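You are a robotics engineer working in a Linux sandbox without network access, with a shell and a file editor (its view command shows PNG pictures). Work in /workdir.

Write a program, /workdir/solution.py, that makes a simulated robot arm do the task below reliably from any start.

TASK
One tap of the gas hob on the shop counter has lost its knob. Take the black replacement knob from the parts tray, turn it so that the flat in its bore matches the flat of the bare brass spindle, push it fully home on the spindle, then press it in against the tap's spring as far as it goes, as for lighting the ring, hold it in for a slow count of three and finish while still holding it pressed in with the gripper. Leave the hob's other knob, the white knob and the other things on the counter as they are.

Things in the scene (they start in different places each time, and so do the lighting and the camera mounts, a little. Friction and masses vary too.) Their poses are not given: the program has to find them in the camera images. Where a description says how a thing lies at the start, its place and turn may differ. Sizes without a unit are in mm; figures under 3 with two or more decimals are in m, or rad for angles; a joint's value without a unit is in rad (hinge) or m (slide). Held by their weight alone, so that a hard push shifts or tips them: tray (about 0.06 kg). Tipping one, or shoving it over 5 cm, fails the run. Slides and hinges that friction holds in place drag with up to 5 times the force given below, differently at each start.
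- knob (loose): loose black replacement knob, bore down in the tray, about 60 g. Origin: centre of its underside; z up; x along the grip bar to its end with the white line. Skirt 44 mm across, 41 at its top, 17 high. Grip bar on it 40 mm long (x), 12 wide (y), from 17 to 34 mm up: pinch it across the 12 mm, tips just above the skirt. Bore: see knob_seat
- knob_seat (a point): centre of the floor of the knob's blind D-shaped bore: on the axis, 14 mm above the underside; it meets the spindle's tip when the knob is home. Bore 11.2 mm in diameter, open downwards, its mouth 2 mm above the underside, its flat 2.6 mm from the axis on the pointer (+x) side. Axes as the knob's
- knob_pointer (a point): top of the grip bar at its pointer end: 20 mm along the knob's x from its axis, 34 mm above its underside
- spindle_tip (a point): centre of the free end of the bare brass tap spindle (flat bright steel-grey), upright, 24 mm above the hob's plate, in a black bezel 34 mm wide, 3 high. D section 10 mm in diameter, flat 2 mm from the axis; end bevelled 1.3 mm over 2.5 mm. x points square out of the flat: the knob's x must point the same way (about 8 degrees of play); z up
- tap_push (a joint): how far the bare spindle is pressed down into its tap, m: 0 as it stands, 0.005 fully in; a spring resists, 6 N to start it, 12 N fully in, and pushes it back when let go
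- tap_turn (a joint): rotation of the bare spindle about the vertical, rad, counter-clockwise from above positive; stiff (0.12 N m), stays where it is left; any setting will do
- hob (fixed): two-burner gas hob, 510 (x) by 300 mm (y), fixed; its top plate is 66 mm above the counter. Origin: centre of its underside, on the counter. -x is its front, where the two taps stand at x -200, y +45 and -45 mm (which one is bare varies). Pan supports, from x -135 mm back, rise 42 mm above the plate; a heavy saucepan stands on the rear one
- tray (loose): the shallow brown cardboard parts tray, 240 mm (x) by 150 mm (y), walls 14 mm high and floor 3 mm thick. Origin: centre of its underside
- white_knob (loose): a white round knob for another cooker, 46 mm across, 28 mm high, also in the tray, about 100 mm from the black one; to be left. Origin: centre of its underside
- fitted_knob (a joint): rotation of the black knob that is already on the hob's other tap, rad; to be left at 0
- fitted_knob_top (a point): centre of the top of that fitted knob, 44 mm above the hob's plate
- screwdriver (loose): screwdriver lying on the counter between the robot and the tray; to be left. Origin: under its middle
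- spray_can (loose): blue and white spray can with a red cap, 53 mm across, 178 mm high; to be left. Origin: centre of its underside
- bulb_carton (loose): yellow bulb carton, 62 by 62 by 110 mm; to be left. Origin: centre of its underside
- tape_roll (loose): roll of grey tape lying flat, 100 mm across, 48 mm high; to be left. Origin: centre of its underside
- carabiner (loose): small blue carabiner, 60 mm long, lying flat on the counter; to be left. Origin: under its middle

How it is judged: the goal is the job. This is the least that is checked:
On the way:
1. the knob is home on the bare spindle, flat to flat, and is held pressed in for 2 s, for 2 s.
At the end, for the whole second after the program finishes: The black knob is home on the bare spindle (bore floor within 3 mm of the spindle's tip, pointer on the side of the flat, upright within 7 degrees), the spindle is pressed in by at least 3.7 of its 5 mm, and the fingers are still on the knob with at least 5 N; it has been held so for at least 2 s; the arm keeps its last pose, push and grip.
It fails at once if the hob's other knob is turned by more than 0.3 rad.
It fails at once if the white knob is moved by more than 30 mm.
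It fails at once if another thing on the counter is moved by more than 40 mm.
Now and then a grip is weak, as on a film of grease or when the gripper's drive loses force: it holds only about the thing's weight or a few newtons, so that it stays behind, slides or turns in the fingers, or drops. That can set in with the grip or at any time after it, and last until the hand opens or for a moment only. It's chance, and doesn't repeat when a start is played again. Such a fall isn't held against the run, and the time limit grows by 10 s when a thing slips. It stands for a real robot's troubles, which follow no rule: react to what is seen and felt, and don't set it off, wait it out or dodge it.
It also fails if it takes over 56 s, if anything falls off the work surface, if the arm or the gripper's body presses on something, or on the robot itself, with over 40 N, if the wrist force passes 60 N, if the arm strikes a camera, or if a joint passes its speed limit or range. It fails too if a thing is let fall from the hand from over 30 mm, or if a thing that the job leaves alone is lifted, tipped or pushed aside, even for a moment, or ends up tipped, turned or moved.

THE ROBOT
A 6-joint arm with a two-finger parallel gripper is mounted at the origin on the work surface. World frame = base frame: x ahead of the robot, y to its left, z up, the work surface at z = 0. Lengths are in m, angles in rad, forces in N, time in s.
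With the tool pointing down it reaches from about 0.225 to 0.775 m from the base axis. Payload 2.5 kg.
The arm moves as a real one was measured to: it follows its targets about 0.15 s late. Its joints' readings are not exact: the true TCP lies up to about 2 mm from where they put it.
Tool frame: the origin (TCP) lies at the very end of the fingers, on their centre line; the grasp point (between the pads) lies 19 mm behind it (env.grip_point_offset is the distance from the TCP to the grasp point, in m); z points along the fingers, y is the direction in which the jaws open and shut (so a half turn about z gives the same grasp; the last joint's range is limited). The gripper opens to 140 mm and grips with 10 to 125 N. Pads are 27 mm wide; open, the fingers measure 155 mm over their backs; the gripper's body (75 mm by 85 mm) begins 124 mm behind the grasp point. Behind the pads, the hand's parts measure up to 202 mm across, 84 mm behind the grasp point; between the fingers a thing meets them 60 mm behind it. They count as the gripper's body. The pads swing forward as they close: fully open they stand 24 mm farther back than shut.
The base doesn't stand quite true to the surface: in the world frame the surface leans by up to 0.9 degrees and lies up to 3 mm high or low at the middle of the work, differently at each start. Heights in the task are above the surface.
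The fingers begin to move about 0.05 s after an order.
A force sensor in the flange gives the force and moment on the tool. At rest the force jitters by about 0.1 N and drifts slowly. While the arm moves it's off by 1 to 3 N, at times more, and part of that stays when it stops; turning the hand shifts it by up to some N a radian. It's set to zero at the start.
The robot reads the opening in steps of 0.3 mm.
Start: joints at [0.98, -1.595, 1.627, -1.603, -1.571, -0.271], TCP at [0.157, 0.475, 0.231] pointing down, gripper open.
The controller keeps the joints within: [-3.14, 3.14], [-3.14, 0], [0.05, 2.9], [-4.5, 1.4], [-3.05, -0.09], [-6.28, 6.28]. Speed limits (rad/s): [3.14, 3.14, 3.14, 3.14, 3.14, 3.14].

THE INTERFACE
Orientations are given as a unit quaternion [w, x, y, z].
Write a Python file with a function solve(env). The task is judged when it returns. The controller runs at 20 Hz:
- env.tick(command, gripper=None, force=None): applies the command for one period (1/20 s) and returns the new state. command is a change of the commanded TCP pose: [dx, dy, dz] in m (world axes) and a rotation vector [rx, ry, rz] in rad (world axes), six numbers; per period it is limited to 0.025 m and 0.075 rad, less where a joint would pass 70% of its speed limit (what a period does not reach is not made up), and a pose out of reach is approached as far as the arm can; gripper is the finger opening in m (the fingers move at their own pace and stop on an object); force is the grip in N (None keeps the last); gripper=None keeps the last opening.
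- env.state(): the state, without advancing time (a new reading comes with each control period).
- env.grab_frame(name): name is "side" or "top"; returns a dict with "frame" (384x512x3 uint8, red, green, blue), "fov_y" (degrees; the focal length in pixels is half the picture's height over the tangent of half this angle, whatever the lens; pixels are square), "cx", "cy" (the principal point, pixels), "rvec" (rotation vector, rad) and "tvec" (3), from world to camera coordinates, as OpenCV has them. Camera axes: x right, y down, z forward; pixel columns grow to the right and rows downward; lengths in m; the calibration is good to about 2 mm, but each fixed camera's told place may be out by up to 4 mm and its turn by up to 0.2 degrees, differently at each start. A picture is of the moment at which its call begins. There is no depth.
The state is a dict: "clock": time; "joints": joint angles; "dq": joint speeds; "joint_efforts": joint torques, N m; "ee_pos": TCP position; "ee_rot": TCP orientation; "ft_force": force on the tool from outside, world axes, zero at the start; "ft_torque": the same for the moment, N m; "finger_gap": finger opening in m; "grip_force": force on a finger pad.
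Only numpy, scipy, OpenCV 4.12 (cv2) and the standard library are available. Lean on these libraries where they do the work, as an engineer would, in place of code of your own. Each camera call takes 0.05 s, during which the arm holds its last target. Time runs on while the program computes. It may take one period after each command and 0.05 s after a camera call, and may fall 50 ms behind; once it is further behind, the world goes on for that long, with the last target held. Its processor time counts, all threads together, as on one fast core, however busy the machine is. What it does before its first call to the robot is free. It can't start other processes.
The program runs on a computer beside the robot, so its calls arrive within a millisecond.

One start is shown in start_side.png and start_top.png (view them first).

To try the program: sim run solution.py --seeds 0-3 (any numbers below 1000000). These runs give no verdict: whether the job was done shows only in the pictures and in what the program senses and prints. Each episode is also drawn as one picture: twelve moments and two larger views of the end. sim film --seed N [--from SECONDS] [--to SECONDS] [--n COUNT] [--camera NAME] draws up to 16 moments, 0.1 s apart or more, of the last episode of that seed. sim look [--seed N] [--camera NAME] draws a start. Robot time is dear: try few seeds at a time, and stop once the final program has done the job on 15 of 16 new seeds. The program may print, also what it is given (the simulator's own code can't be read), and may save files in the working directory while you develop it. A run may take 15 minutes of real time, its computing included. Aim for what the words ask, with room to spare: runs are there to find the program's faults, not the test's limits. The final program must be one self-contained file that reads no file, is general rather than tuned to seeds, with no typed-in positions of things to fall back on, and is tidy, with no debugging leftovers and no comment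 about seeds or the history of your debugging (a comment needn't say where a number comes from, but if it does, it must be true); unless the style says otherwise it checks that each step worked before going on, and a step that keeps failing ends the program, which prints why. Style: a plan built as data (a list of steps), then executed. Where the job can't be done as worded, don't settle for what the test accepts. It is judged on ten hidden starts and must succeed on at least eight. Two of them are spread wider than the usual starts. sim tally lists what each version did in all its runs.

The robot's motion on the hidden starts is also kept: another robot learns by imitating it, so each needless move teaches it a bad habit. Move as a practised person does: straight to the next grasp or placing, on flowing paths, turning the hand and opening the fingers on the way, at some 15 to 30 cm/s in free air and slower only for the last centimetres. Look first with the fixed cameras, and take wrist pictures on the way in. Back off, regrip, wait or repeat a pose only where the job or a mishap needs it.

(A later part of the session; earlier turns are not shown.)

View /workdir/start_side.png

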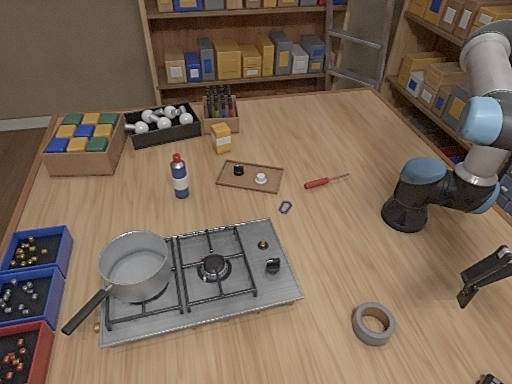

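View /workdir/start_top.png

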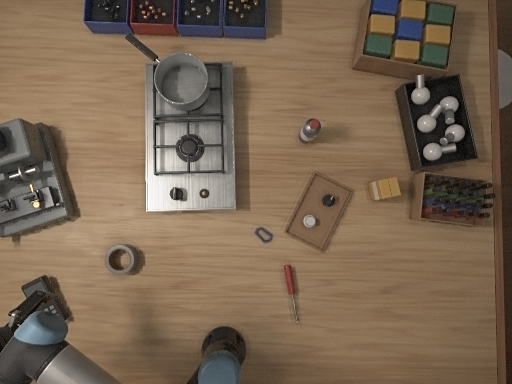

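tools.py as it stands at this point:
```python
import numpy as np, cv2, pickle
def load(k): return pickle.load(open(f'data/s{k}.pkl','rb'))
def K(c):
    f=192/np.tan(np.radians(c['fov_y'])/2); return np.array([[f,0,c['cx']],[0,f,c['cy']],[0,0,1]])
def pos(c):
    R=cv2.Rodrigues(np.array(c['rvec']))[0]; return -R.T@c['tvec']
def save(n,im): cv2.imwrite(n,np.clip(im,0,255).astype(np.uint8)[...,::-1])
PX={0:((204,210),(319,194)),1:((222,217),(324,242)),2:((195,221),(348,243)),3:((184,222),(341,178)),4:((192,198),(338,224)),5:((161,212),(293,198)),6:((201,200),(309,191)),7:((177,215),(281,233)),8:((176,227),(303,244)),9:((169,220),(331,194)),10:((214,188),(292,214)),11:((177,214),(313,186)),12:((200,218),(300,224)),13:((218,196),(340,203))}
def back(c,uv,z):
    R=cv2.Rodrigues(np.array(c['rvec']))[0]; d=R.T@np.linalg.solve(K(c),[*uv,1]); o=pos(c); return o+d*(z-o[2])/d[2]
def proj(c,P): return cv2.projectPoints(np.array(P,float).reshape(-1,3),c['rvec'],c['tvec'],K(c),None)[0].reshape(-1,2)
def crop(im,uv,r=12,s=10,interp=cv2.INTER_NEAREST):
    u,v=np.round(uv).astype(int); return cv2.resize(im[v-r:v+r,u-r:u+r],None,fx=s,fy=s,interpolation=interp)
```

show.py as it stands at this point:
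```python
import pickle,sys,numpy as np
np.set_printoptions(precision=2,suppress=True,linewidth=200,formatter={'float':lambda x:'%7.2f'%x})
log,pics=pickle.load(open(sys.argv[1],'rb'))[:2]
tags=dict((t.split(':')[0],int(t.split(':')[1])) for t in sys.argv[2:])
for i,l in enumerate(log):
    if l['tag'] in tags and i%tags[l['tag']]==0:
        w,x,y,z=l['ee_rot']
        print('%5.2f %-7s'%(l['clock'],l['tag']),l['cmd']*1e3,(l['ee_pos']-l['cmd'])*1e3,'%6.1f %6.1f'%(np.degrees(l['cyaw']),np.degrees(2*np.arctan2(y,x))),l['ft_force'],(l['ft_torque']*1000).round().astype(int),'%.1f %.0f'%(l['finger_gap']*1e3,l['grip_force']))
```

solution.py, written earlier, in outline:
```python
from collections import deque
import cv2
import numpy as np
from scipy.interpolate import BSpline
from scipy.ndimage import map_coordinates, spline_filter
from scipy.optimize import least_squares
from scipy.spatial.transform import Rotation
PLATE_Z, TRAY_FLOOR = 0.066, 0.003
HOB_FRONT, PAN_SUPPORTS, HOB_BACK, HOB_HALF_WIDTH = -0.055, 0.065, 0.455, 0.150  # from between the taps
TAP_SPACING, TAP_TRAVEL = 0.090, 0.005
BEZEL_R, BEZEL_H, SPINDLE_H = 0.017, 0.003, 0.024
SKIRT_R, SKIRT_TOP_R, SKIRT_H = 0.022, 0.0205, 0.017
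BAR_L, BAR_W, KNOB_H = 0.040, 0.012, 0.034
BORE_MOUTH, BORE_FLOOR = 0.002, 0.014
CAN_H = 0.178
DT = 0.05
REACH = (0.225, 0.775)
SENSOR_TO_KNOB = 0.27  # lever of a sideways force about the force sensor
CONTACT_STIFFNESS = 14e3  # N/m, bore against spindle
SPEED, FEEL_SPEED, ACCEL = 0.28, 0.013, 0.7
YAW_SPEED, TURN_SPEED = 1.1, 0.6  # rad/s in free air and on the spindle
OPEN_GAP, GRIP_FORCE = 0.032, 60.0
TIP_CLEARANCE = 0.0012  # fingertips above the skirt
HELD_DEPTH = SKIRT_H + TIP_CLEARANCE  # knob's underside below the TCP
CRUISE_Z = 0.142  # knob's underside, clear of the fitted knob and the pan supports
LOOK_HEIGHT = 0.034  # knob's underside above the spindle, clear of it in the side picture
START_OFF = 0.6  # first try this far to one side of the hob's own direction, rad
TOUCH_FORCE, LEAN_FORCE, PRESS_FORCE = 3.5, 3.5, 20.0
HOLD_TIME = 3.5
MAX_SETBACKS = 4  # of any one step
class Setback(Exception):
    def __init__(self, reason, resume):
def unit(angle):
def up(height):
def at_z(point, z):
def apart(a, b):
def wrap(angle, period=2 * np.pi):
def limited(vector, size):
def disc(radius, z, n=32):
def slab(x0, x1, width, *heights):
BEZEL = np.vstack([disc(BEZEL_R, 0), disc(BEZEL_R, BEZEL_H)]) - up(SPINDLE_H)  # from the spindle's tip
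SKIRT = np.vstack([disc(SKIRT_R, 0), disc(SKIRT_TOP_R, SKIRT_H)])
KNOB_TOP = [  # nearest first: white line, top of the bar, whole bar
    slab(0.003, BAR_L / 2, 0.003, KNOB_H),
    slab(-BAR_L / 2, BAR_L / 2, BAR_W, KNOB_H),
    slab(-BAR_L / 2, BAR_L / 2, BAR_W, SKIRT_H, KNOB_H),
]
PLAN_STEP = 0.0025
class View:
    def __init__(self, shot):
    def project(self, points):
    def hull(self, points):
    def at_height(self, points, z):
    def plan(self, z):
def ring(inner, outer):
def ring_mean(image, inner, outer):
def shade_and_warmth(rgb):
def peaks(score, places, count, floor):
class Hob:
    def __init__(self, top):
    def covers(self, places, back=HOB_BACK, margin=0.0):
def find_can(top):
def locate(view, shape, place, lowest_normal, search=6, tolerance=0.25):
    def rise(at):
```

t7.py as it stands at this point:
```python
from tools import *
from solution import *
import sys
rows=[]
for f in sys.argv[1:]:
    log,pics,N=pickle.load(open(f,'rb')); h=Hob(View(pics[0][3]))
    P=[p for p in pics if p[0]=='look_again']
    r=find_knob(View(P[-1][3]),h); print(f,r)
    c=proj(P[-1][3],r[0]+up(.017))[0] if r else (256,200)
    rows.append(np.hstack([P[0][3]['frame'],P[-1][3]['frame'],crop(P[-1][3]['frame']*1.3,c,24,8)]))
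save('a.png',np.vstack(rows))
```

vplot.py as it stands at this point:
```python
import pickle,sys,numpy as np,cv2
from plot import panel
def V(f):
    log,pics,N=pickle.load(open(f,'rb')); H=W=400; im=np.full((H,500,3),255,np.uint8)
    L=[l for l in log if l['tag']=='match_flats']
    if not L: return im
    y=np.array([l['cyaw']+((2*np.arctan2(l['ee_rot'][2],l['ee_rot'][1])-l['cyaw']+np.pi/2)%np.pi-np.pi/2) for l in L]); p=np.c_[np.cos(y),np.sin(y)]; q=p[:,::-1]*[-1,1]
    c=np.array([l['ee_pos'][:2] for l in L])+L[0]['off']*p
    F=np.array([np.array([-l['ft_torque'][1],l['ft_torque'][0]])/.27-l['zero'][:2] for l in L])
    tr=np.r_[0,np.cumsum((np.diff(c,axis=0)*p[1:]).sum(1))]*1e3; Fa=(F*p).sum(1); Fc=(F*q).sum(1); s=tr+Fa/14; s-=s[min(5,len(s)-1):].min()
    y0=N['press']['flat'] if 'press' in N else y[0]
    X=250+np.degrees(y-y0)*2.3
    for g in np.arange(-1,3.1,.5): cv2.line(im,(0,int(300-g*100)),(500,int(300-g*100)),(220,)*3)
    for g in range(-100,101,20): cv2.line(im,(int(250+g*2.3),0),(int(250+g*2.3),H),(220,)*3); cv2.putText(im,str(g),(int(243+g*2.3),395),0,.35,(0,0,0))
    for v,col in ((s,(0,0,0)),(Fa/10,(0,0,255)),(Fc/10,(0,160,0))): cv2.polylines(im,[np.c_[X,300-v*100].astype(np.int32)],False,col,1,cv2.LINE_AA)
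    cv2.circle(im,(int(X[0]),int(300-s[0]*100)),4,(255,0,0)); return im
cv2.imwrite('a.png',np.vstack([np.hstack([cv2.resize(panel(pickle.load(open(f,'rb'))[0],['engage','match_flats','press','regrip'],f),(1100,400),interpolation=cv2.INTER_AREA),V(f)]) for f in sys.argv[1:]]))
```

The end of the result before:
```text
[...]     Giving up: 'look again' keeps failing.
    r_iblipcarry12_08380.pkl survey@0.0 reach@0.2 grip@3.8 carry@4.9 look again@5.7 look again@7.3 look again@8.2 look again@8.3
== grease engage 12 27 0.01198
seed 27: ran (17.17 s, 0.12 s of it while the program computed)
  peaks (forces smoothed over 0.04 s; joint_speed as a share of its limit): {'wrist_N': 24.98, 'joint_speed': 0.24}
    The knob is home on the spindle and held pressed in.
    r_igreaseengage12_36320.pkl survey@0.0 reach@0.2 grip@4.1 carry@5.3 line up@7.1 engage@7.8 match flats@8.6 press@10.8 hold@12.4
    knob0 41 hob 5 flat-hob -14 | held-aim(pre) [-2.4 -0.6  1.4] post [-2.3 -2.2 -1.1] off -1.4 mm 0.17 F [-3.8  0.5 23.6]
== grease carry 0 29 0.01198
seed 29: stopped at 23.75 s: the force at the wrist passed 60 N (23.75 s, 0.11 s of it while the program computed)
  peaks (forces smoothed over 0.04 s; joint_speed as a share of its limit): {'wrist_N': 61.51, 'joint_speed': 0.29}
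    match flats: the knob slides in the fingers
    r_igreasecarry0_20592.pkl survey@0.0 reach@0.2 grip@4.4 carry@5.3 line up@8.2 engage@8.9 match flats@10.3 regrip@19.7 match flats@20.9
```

```bash
cd /workdir; cat > t7.py <<'E'
from tools import *
from solution import *
import sys
rows=[]
for f in sys.argv[1:]:
    log,pics,N=pickle.load(open(f,'rb')); h=Hob(View(pics[0][3]))
    P=[p for p in pics if p[0]=='look_again']; L=[l for l in log if l['tag']=='look_again']
    c=proj(P[-1][3],at_z(L[0]['ee_pos'],.05))[0]
    rows.append(crop(P[-1][3]['frame']*1.3,c,50,5))
save('b.png',np.hstack(rows))
E
python3 t7.py runs/r_idropcarry40* runs/r_iblip* runs/r_idropline*; sed -i "s/y0=N\['press'\]\['flat'\] if 'press' in N/y0=N['press']['flat'] if 'press' in N/" vplot.py; python3 vplot.py runs/r_idropline* runs/r_igreasecarry*;  python3 show.py runs/r_igreasecarry* engage:3 match_flats:5 regrip:2 | cut -c1-170;  python3 show.py runs/r_idropline* grip:6 engage:3 match_flats:5 regrip:2 | cut -c1-170
```

View /workdir/b.png

View /workdir/a.png

```text
 9.06 engage  [ 459.71  220.32  107.73] [  -0.07   -0.00    1.95]  -36.1  -36.1 [  -2.28   -8.22   -0.26] [  48  -16 -139] 12.1 0
 9.21 engage  [ 459.71  220.32  105.78] [  -0.04   -0.00    1.76]  -36.1  -36.1 [  -1.89   -7.75   -0.19] [  57  -31 -136] 12.1 0
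 9.36 engage  [ 459.71  220.32  103.83] [  -0.03   -0.00    1.73]  -36.1  -36.1 [  -2.05   -7.82   -0.16] [  60  -21 -141] 12.1 0
 9.51 engage  [ 459.71  220.32  101.88] [  -0.03   -0.01    1.73]  -36.1  -36.1 [  -2.20   -8.02   -0.26] [  63  -20 -147] 12.1 0
 9.66 engage  [ 459.71  220.32   99.93] [  -0.03   -0.00    1.73]  -36.1  -36.1 [  -1.97   -8.48    1.46] [  82    1 -152] 12.1 1
 9.81 engage  [ 459.65  220.08   98.76] [   0.21    0.25    1.27]  -36.1  -36.1 [  -3.13   -8.28    5.91] [ -87  436 -164] 12.1 3
 9.96 engage  [ 459.21  219.32   97.95] [   0.60    0.67    1.14]  -35.7  -36.0 [  -2.83   -7.91    6.49] [  19  318 -151] 12.1 3
10.11 engage  [ 458.78  218.58   97.15] [   0.80    0.86    1.26]  -34.6  -35.5 [  -1.57   -6.98    6.94] [ 402  -23 -139] 12.1 4
10.26 engage  [ 458.55  217.88   96.52] [   0.49    0.38    0.81]  -32.7  -34.3 [  -0.29   -9.62    0.46] [-708 -498 -127] 12.1 2
10.36 match_flats [ 458.41  217.85   96.52] [   0.41    0.08    0.32]  -31.8  -33.3 [  -0.34   -8.60    1.68] [-154 -468 -134] 12.1 1
10.61 match_flats [ 458.31  218.44   96.52] [   0.35   -0.31    0.17]  -23.2  -27.7 [  -0.00   -7.88   -0.11] [ -53 -551 -137] 12.1 1
10.86 match_flats [ 458.05  218.84   96.52] [   0.39   -0.27    0.13]  -14.6  -19.3 [   0.75   -7.81    0.46] [-105 -409 -118] 12.1 1
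11.11 match_flats [ 457.57  219.16   96.52] [   0.39   -0.23    0.06]   -6.0  -10.7 [   1.06   -7.06   -0.20] [ -72 -228 -120] 12.1 1
11.36 match_flats [ 456.86  219.41   96.52] [   0.40   -0.16   -0.02]    2.6   -2.1 [   0.97   -6.02    0.02] [   0  -27 -113] 12.1 0
11.61 match_flats [ 456.04  219.56   96.52] [   0.44   -0.11   -0.03]   11.2    6.5 [   1.26   -5.76   -0.27] [ -90  -80 -102] 12.1 1
11.86 match_flats [ 455.34  219.37   96.52] [   0.49   -0.01    0.02]   19.8   15.1 [   2.19   -5.98   -0.55] [-255 -486  -94] 12.1 2
12.11 match_flats [ 455.18  219.08   96.52] [   0.46    0.05    0.16]   28.4   23.6 [   4.70   -4.67   -0.77] [ -220 -1015   -98] 12.1 3
12.36 match_flats [ 455.30  218.75   96.52] [   0.44    0.11    0.24]   36.9   32.2 [   4.91   -3.37   -0.41] [  -50 -1273   -86] 12.1 3
12.61 match_flats [ 455.63  218.46   96.52] [   0.41    0.15    0.29]   45.5   40.8 [   5.15   -2.08   -0.48] [  127 -1437   -77] 12.1 3
12.86 match_flats [ 456.00  218.17   96.52] [   0.40    0.22    0.31]   54.1   49.4 [   5.27   -0.81    0.21] [  279 -1283   -81] 12.1 4
13.11 match_flats [ 456.24  217.92   96.52] [   0.41    0.29    0.32]   62.7   58.0 [   4.32    0.09    1.62] [  491 -1132   -79] 12.1 4
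13.36 match_flats [ 456.48  217.76   96.52] [   0.35    0.34    0.34]   71.3   66.6 [   2.41    1.48    1.74] [ 686 -752  -58] 12.1 4
13.61 match_flats [ 456.59  217.67   96.52] [   0.38    0.37    0.37]   79.9   75.2 [   1.94    2.95    1.19] [ 891 -827  -36] 12.1 3
13.86 match_flats [ 456.64  217.59   96.52] [   0.38    0.43    0.39]   88.5   83.8 [   1.09    3.25    3.13] [ 981 -541  -30] 12.1 3
14.11 match_flats [ 456.84  217.56   96.52] [   0.30    0.47    0.42]   97.1   92.4 [   0.44    4.34    3.83] [1022 -495  -26] 12.1 3
14.36 match_flats [ 456.78  217.54   96.52] [   0.36    0.50    0.39]  105.7  101.0 [  -1.79    4.99    4.41] [1046  -86   -8] 12.1 3
14.61 match_flats [ 456.80  217.50   96.52] [   0.24    0.50    0.35]  114.3  109.6 [  -4.05    5.31    3.95] [963 235  26] 12.1 3
14.86 match_flats [ 456.61  217.35   96.52] [   0.17    0.51    0.26]  122.9  118.2 [  -4.35    4.71    3.49] [932 252  35] 12.1 2
15.11 match_flats [ 456.62  217.20   96.52] [   0.10    0.50    0.25]  131.5  126.8 [  -5.09    4.62    3.18] [901 276  35] 12.1 2
15.36 match_flats [ 456.58  216.98   96.52] [   0.02    0.49    0.18]  140.1  135.4 [  -6.58    3.82    3.04] [749 461  53] 12.1 2
15.61 match_flats [ 456.66  216.78   96.52] [  -0.09    0.46    0.16]  148.7  144.0 [  -7.45    3.87    2.31] [847 316  30] 12.1 2
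15.86 match_flats [ 456.94  216.83   96.52] [  -0.20    0.38    0.13]  157.3  152.6 [  -7.53    4.21    1.58] [987 316   9] 12.1 2
16.11 match_flats [ 457.23  217.00   96.52] [  -0.29    0.35    0.08]  165.9  161.2 [  -8.87    3.81    1.80] [1013  458    6] 12.1 3
16.36 match_flats [ 457.49  217.28   96.52] [  -0.34    0.27    0.02]  174.5  169.8 [ -10.02    2.70    1.36] [973 561  -1] 12.1 3
16.61 match_flats [ 457.72  217.57   96.52] [  -0.41    0.21   -0.05]  183.0  178.4 [ -10.04    1.90    0.58] [830 677 -32] 12.1 3
16.86 match_flats [ 457.89  217.89   96.52] [  -0.44    0.15   -0.11]  191.6  187.0 [ -11.22    1.46    0.58] [731 808 -49] 12.1 3
17.11 match_flats [ 457.96  218.22   96.52] [  -0.44    0.09   -0.14]  200.2  195.6 [ -11.90   -0.19    1.02] [573 971 -53] 12.1 3
17.36 match_flats [ 457.92  218.53   96.52] [  -0.43    0.03   -0.18]  208.8  204.1 [ -12.32   -1.38    0.91] [ 396 1078  -65] 12.1 3
17.61 match_flats [ 457.82  218.83   96.52] [  -0.42   -0.03   -0.20]  217.4  212.7 [ -12.61   -3.05    0.67] [ 233 1138  -92] 12.1 3
17.86 match_flats [ 457.67  219.10   96.52] [  -0.40   -0.09   -0.21]  226.0  221.3 [ -12.66   -4.35    0.39] [  66 1141 -101] 12.1 3
18.11 match_flats [ 457.44  219.35   96.52] [  -0.35   -0.15   -0.21]  234.6  229.9 [ -12.94   -5.77    0.54] [-147 1167 -134] 12.1 3
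18.36 match_flats [ 457.16  219.55   96.52] [  -0.32   -0.20   -0.21]  243.2  238.5 [ -12.29   -6.39    0.92] [-321 1134 -153] 12.1 3
18.61 match_flats [ 456.95  219.67   96.52] [  -0.24   -0.25   -0.17]  251.8  247.1 [  -9.98   -8.25    0.74] [-578  775 -165] 12.1 3
18.86 match_flats [ 456.93  219.69   96.52] [  -0.20   -0.29   -0.13]  260.4  255.7 [  -8.69   -8.98    0.42] [-764  450 -183] 12.1 3
19.11 match_flats [ 457.01  219.65   96.52] [  -0.17   -0.32   -0.07]  269.0  264.3 [  -8.98   -9.49    1.69] [-877  584 -193] 12.1 3
19.36 match_flats [ 457.20  219.69   96.52] [  -0.12   -0.36   -0.01]  277.6  -87.1 [  -6.52   -9.67    0.10] [-796  -59 -226] 12.1 4
19.61 match_flats [ 457.39  219.81   96.52] [  -0.00   -0.35    0.04]  286.2  -78.5 [  -6.59  -10.71    1.65] [-787  129 -156] 12.1 2
19.76 regrip  [ 457.39  219.84   96.52] [   0.05   -0.08    0.05]  287.9  -73.8 [  -5.90   -8.20   -0.23] [  82  -44 -162] 21.9 0
19.86 regrip  [ 457.96  218.07   97.30] [  -0.50    1.49   -0.68]  287.9  -72.6 [  -5.62   -7.72    0.05] [  89  -36 -161] 32.1 0
19.96 regrip  [ 458.13  217.56   97.52] [  -0.33    1.00   -0.44]  287.9  -72.2 [  -5.63   -8.93    0.24] [  60  -52 -163] 32.1 0
20.06 regrip  [ 458.13  217.56   97.52] [  -0.06    0.30   -0.12]  287.9  -72.1 [  -5.55   -8.37   -0.05] [  69  -49 -156] 32.1 0
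20.16 regrip  [ 458.13  217.56   97.52] [  -0.02    0.08   -0.03]  287.9  -72.1 [  -5.58   -8.27   -0.10] [  63  -33 -163] 32.1 0
20.26 regrip  [ 458.13  217.56   96.87] [  -0.00    0.02    0.63]  287.9  -72.1 [  -5.59   -8.52    0.06] [  74  -44 -158] 32.1 0
20.36 regrip  [ 458.13  217.56   95.57] [   0.03    0.01    1.46]  287.9  -72.1 [  -5.38   -8.10    0.40] [  70  -51 -153] 32.1 0
20.46 regrip  [ 458.13  217.56   94.27] [   0.01    0.01    1.70]  287.9  -72.1 [  -5.20   -8.39    0.53] [  67  -59 -153] 32.1 0
20.56 regrip  [ 458.13  217.56   97.01] [   0.17   -0.20   -2.05]  287.9  -72.1 [  -5.78  -11.15    5.09] [-973  101 -148] 32.1 2
20.66 regrip  [ 458.13  217.56   97.01] [  -0.01   -0.05   -1.22]  287.9  -72.1 [  -5.37   -8.14   -0.07] [  81  -47 -148] 32.1 0
20.76 regrip  [ 458.13  217.56   97.01] [   0.03    0.01   -0.33]  287.9  -72.1 [  -5.38   -8.42   -0.25] [  79  -44 -164] 22.2 0
20.86 regrip  [ 458.13  217.56   97.01] [  -0.19   -0.06   -0.40]  287.9  -72.1 [  -1.82   -7.74  -10.82] [  259 -1223  -148] 8.5 60
21.11 match_flats [ 458.24  218.18   96.44] [  -0.25   -0.50   -0.25]  288.8  -72.1 [  -5.41  -10.13   -3.07] [-535   24 -165] 8.5 61
21.36 match_flats [ 458.46  218.38   96.44] [  -0.24   -0.48   -0.22]  297.4  -67.2 [  -3.81  -10.82   -3.55] [-682 -379 -197] 8.5 61
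21.61 match_flats [ 458.50  218.58   96.44] [  -0.06   -0.45   -0.17]  305.9  -58.8 [  -3.07  -10.90   -1.91] [-680 -272 -140] 8.5 61
21.86 match_flats [ 458.46  218.76   96.44] [   0.04   -0.43   -0.10]  314.5  -50.2 [  -2.36  -10.87   -1.51] [-685 -347 -153] 8.5 61
22.11 match_flats [ 458.41  218.95   96.44] [   0.10   -0.42   -0.06]  323.1  -41.6 [  -1.61  -10.98   -1.23] [-649 -409 -145] 8.5 61
22.36 match_flats [ 458.26  219.09   96.44] [   0.22   -0.36   -0.02]  331.7  -33.0 [  -0.58   -9.49   -1.43] [-554 -505 -131] 8.5 61
22.61 match_flats [ 458.12  219.27   96.44] [   0.28   -0.33    0.03]  340.3  -24.4 [   0.40   -9.30   -0.72] [-482 -587 -128] 8.5 61
22.86 match_flats [ 457.92  219.39   96.44] [   0.35   -0.28    0.06]  348.9  -15.8 [   0.88   -8.71   -0.33] [-423 -619 -127] 8.5 61
23.11 match_flats [ 457.66  219.54   96.44] [   0.38   -0.21    0.08]  357.5   -7.2 [   1.20   -7.19   -0.26] [-129 -571 -124] 8.5 61
23.36 match_flats [ 457.15  219.79   96.44] [   0.40   -0.16    0.02]  366.1    1.4 [   0.98   -6.32    0.26] [  -1 -304 -110] 8.5 61
23.61 match_flats [ 456.56  219.06   96.44] [  -0.05    2.86   -0.02]  374.7    9.6 [   4.65  -27.98   -0.49] [-7826 -1334  -114] 8.5 61
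 4.43 grip    [ 553.18 -344.05   27.70] [  -0.04    0.05    1.98]  -24.3  155.7 [   0.85   -2.55   -0.06] [-33   3 -55] 32.1 0
 4.73 grip    [ 553.18 -344.05   23.80] [   0.00    0.00    1.78]  -24.3  155.7 [   0.81   -2.10    0.31] [-39  -5 -44] 32.1 0
 5.03 grip    [ 553.18 -344.05   19.90] [   0.00    0.00    1.77]  -24.3  155.7 [   0.94   -1.94    0.62] [-33  -6 -34] 32.1 0
 5.33 grip    [ 553.18 -344.05   16.00] [   0.00    0.00    1.77]  -24.3  155.7 [   1.30   -2.55    0.20] [-24  -5 -52] 32.1 0
 5.63 grip    [ 553.18 -344.05   18.92] [   0.02   -0.04   -0.31]  -24.3  155.7 [   1.43   -1.94   -0.08] [ 27 -33 -40] 22.2 0
 9.18 engage  [ 470.73  168.80  113.07] [   0.01   -0.02    2.74]  -32.3  147.7 [   1.03   -1.91    0.16] [-22  -3 -31] 14.0 0
 9.33 engage  [ 470.73  168.80  111.12] [  -0.01    0.00    1.89]  -32.3  147.7 [   0.96   -1.71    1.78] [ 72 -17 -34] 0.0 1
13.66 grip    [ 473.44  171.12  117.75] [  -0.01    0.00    1.77]  -30.6  149.4 [   0.76   -2.53    0.08] [-18 -10 -37] 32.1 0
13.96 grip    [ 473.44  171.12  113.85] [  -0.00    0.01    1.77]  -30.6  149.4 [   0.69   -2.00    0.85] [-32 -27 -33] 32.1 0
14.26 grip    [ 473.44  171.12  109.95] [   0.00    0.01    1.77]  -30.6  149.4 [   0.87   -2.09   -0.06] [-33   7 -34] 32.1 0
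14.56 grip    [ 473.44  171.12  106.05] [  -0.00    0.00    1.77]  -30.6  149.4 [   1.16   -2.11    0.09] [-24 -16 -40] 32.1 0
14.86 grip    [ 473.44  171.12  102.15] [   0.00    0.01    1.77]  -30.6  149.4 [   0.93   -1.98    0.54] [-31 -14 -24] 32.1 0
15.16 grip    [ 473.44  171.12   98.25] [   0.00    0.01    1.77]  -30.6  149.4 [   1.36   -2.08    0.38] [-29 -20 -13] 32.1 0
15.46 grip    [ 473.44  171.12   94.35] [  -0.00    0.01    1.77]  -30.6  149.4 [   0.91   -2.02    0.27] [-26  -6 -48] 32.1 0
15.76 grip    [ 473.44  171.12   97.08] [   0.03    0.01   -0.32]  -30.6  149.4 [   0.99   -2.44   -0.13] [-12   7 -48] 22.2 0
17.51 engage  [ 471.60  168.05  112.44] [  -0.08    0.00    2.18]  -32.3  147.7 [   0.74   -1.86   -0.26] [-17  -8 -36] 8.8 58
17.66 engage  [ 471.60  168.05  110.49] [  -0.05    0.00    1.78]  -32.3  147.7 [   0.71   -1.72   -0.57] [-16  -8 -48] 8.8 58
17.81 engage  [ 471.60  168.05  108.54] [  -0.04    0.00    1.73]  -32.3  147.7 [   0.97   -2.00   -0.48] [-30  -5 -25] 8.8 58
17.96 engage  [ 471.60  168.05  106.59] [   0.09    0.15    1.83]  -32.3  147.7 [   1.46   -0.78    1.02] [ 549 -199  -40] 8.8 58
18.11 engage  [ 471.64  168.13  105.72] [   0.07    0.38    1.14]  -32.1  147.7 [   1.55    1.17    0.34] [1027 -292  -25] 8.8 57
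18.26 engage  [ 471.62  168.16  104.52] [   0.11    0.40    1.16]  -31.2  148.0 [   1.91    1.12    0.35] [1114 -298  -29] 8.8 57
18.56 match_flats [ 471.05  169.33  104.42] [   0.29   -0.27    0.02]  -30.8  149.2 [   1.61   -1.24   -0.16] [ 122 -122  -24] 8.8 58
18.81 match_flats [ 470.62  169.53  104.42] [   0.36   -0.16    0.04]  -28.2  149.5 [   2.95   -3.19   -0.60] [-371 -587  -23] 8.8 58
19.06 match_flats [ 470.29  169.25  104.42] [   0.43   -0.07    0.08]  -19.6  155.8 [   3.65   -3.44   -0.44] [-527 -797  -48] 8.8 58
19.31 match_flats [ 470.31  168.78  104.42] [   0.38    0.04    0.15]  -11.0  164.3 [   4.51   -4.29   -0.78] [ -481 -1044   -74] 8.8 58
19.56 match_flats [ 470.28  168.08  104.42] [   0.40    0.10    0.14]   -2.4  172.9 [   4.23   -3.89   -0.46] [-892 -845  -81] 8.8 58
19.81 match_flats [ 470.17  166.97  104.42] [   0.39    0.20    0.12]    6.2  181.5 [   4.28   -5.13   -0.52] [-991 -847  -90] 8.8 58
20.06 match_flats [ 470.20  165.86  104.42] [   0.35    0.26    0.14]   14.8  190.1 [   5.35   -4.08   -0.43] [-773 -895 -107] 8.8 58
20.31 match_flats [ 470.27  164.91  104.42] [   0.30    0.30    0.15]   23.4  198.7 [   5.00   -3.27    0.23] [-471 -865 -136] 8.8 58
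20.56 match_flats [ 470.42  164.04  104.42] [   0.27    0.32    0.15]   32.0  207.3 [   5.63   -2.25   -0.93] [-303 -903 -146] 8.8 58
20.81 match_flats [ 470.68  163.22  104.42] [   0.20    0.37    0.16]   40.6  215.8 [   5.46   -1.95   -0.03] [ -84 -830 -164] 8.8 58
21.06 match_flats [ 471.00  162.49  104.42] [   0.18    0.37    0.18]   49.1  224.4 [   6.43   -0.94   -0.68] [ -104 -1019  -141] 8.8 58
21.31 match_flats [ 471.43  161.81  104.42] [   0.11    0.40    0.18]   57.7  233.0 [   5.86    0.05   -0.44] [ 185 -803  -96] 8.8 58
21.56 match_flats [ 471.83  161.26  104.42] [   0.06    0.42    0.18]   66.3  241.6 [   4.48    0.60    0.88] [ 355 -463 -124] 8.8 58
21.81 match_flats [ 472.32  160.77  104.42] [   0.00    0.40    0.18]   74.9  250.2 [   5.99    1.09    0.44] [ 368 -753 -102] 8.8 58
22.06 match_flats [ 472.82  160.32  104.42] [  -0.06    0.41    0.16]   83.5  258.8 [   5.09    1.11    0.83] [ 455 -411 -110] 8.8 58
22.31 match_flats [ 473.12  159.96  104.42] [  -0.08    0.40    0.12]   92.1  267.4 [   3.68    1.43    1.52] [ 491   -7 -110] 8.8 58
22.56 match_flats [ 473.55  159.64  104.42] [  -0.16    0.37    0.09]  100.7  -84.0 [   3.82    1.56    0.86] [474 -57 -99] 8.8 58
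22.81 match_flats [ 474.27  159.39  104.42] [  -0.27    0.33    0.09]  109.3  -75.4 [   4.71    2.63   -0.62] [ 564 -501 -109] 8.8 58
23.06 match_flats [ 475.27  159.35  104.42] [  -0.37    0.27    0.09]  117.9  -66.8 [   4.58    3.04    0.06] [ 707 -496 -120] 8.8 58
23.36 regrip  [ 476.08  159.42  104.42] [  -0.16    0.11    0.02]  124.8  -56.9 [   2.58    0.90   -0.34] [-16   0 -88] 18.6 0
23.46 regrip  [ 474.26  162.03  104.99] [   1.51   -2.26   -0.52]  124.8  -55.7 [   2.86    0.87   -0.07] [-30 -31 -91] 32.1 0
23.56 regrip  [ 473.17  163.60  105.33] [   1.54   -2.26   -0.52]  124.8  -55.4 [   2.76    1.21    0.05] [ 22  -4 -91] 32.1 0
23.66 regrip  [ 472.89  164.00  105.42] [   0.76   -1.08   -0.24]  124.8  -55.3 [   3.34    0.70    0.17] [  20   -4 -105] 32.1 0
23.76 regrip  [ 472.89  164.00  105.42] [   0.22   -0.29   -0.05]  124.8  -55.2 [   3.50    1.30   -0.04] [  29  -12 -112] 32.1 0
23.86 regrip  [ 472.89  164.00  105.42] [   0.06   -0.07   -0.01]  124.8  -55.2 [   3.58    0.91    0.05] [  -6  -19 -111] 32.1 0
23.96 regrip  [ 472.89  164.00  104.77] [   0.02   -0.01    0.64]  124.8  -55.2 [   3.50    0.99   -0.01] [  -2  -25 -119] 32.1 0
24.06 regrip  [ 472.89  164.00  103.47] [   0.03    0.00    1.46]  124.8  -55.2 [   3.34    1.09    0.07] [   4  -16 -115] 32.1 0
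24.16 regrip  [ 472.89  164.00  102.17] [   0.05    0.04    1.72]  124.8  -55.2 [   3.18    1.46    0.39] [ 133  -94 -108] 32.1 0
24.26 regrip  [ 472.89  164.00  100.87] [   0.05    0.06    1.80]  124.8  -55.2 [   3.29    1.82    0.56] [163 -45 -88] 32.1 0
24.36 regrip  [ 472.89  164.00   99.57] [   0.02    0.15    1.85]  124.8  -55.2 [   2.43    2.04    1.72] [382 285 -85] 32.1 1
24.46 regrip  [ 472.89  164.00   98.27] [   0.01    0.19    1.89]  124.8  -55.2 [   2.00    2.42    2.97] [448 413 -90] 32.1 1
24.56 regrip  [ 472.89  164.00  101.14] [   0.00    0.21   -2.18]  124.8  -55.2 [   2.41    2.73    3.36] [516 409 -96] 32.1 2
24.66 regrip  [ 472.89  164.00  101.14] [  -0.05    0.02   -1.31]  124.8  -55.2 [   3.50    1.27    0.45] [  11  -12 -111] 32.1 0
24.76 regrip  [ 472.89  164.00  101.14] [   0.03    0.01   -0.35]  124.8  -55.2 [   3.49    1.09   -0.14] [  -2  -31 -112] 22.2 0
24.86 regrip  [ 472.89  164.00  101.14] [   0.62    0.07    0.19]  124.8  -55.2 [   8.60    2.07   -2.34] [  291 -1812  -116] 8.5 60
25.06 match_flats [ 474.82  163.74  101.34] [  -0.86    0.26   -0.02]  124.8  -55.2 [   3.05    1.84    0.66] [307 125 -80] 8.5 60
25.31 match_flats [ 474.43  163.67  101.34] [  -0.19    0.28   -0.05]  130.8  -53.2 [   1.61    2.47   -0.06] [666 536 -85] 8.5 60
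25.56 match_flats [ 474.89  163.74  101.34] [  -0.39    0.19   -0.07]  139.4  -45.3 [   1.49    2.29    0.27] [ 468  469 -102] 8.5 60
25.81 match_flats [ 475.23  163.80  101.34] [  -0.42    0.13   -0.11]  148.0  -36.7 [   0.91    2.66    0.25] [ 395  522 -112] 8.5 60
26.06 match_flats [ 475.56  163.93  101.34] [  -0.43    0.08   -0.12]  156.6  -28.1 [   0.32    2.46    0.25] [292 612 -83] 8.5 60
26.31 match_flats [ 475.80  164.10  101.34] [  -0.43    0.02   -0.15]  165.2  -19.5 [  -0.22    1.87    0.05] [204 726 -65] 8.5 60
26.56 match_flats [ 476.00  164.34  101.34] [  -0.43   -0.06   -0.16]  173.8  -10.9 [  -0.33    2.39    0.24] [148 764 -88] 8.5 60
26.81 match_flats [ 476.13  164.56  101.34] [  -0.40   -0.11   -0.18]  182.4   -2.3 [  -0.38    1.71   -0.45] [ -24  757 -102] 8.5 60
27.06 match_flats [ 476.18  163.27  101.34] [  -1.12    8.85   -0.33]  191.0    4.5 [   0.11  -48.49   -0.67] [-17750    276    -40] 8.5 62
```

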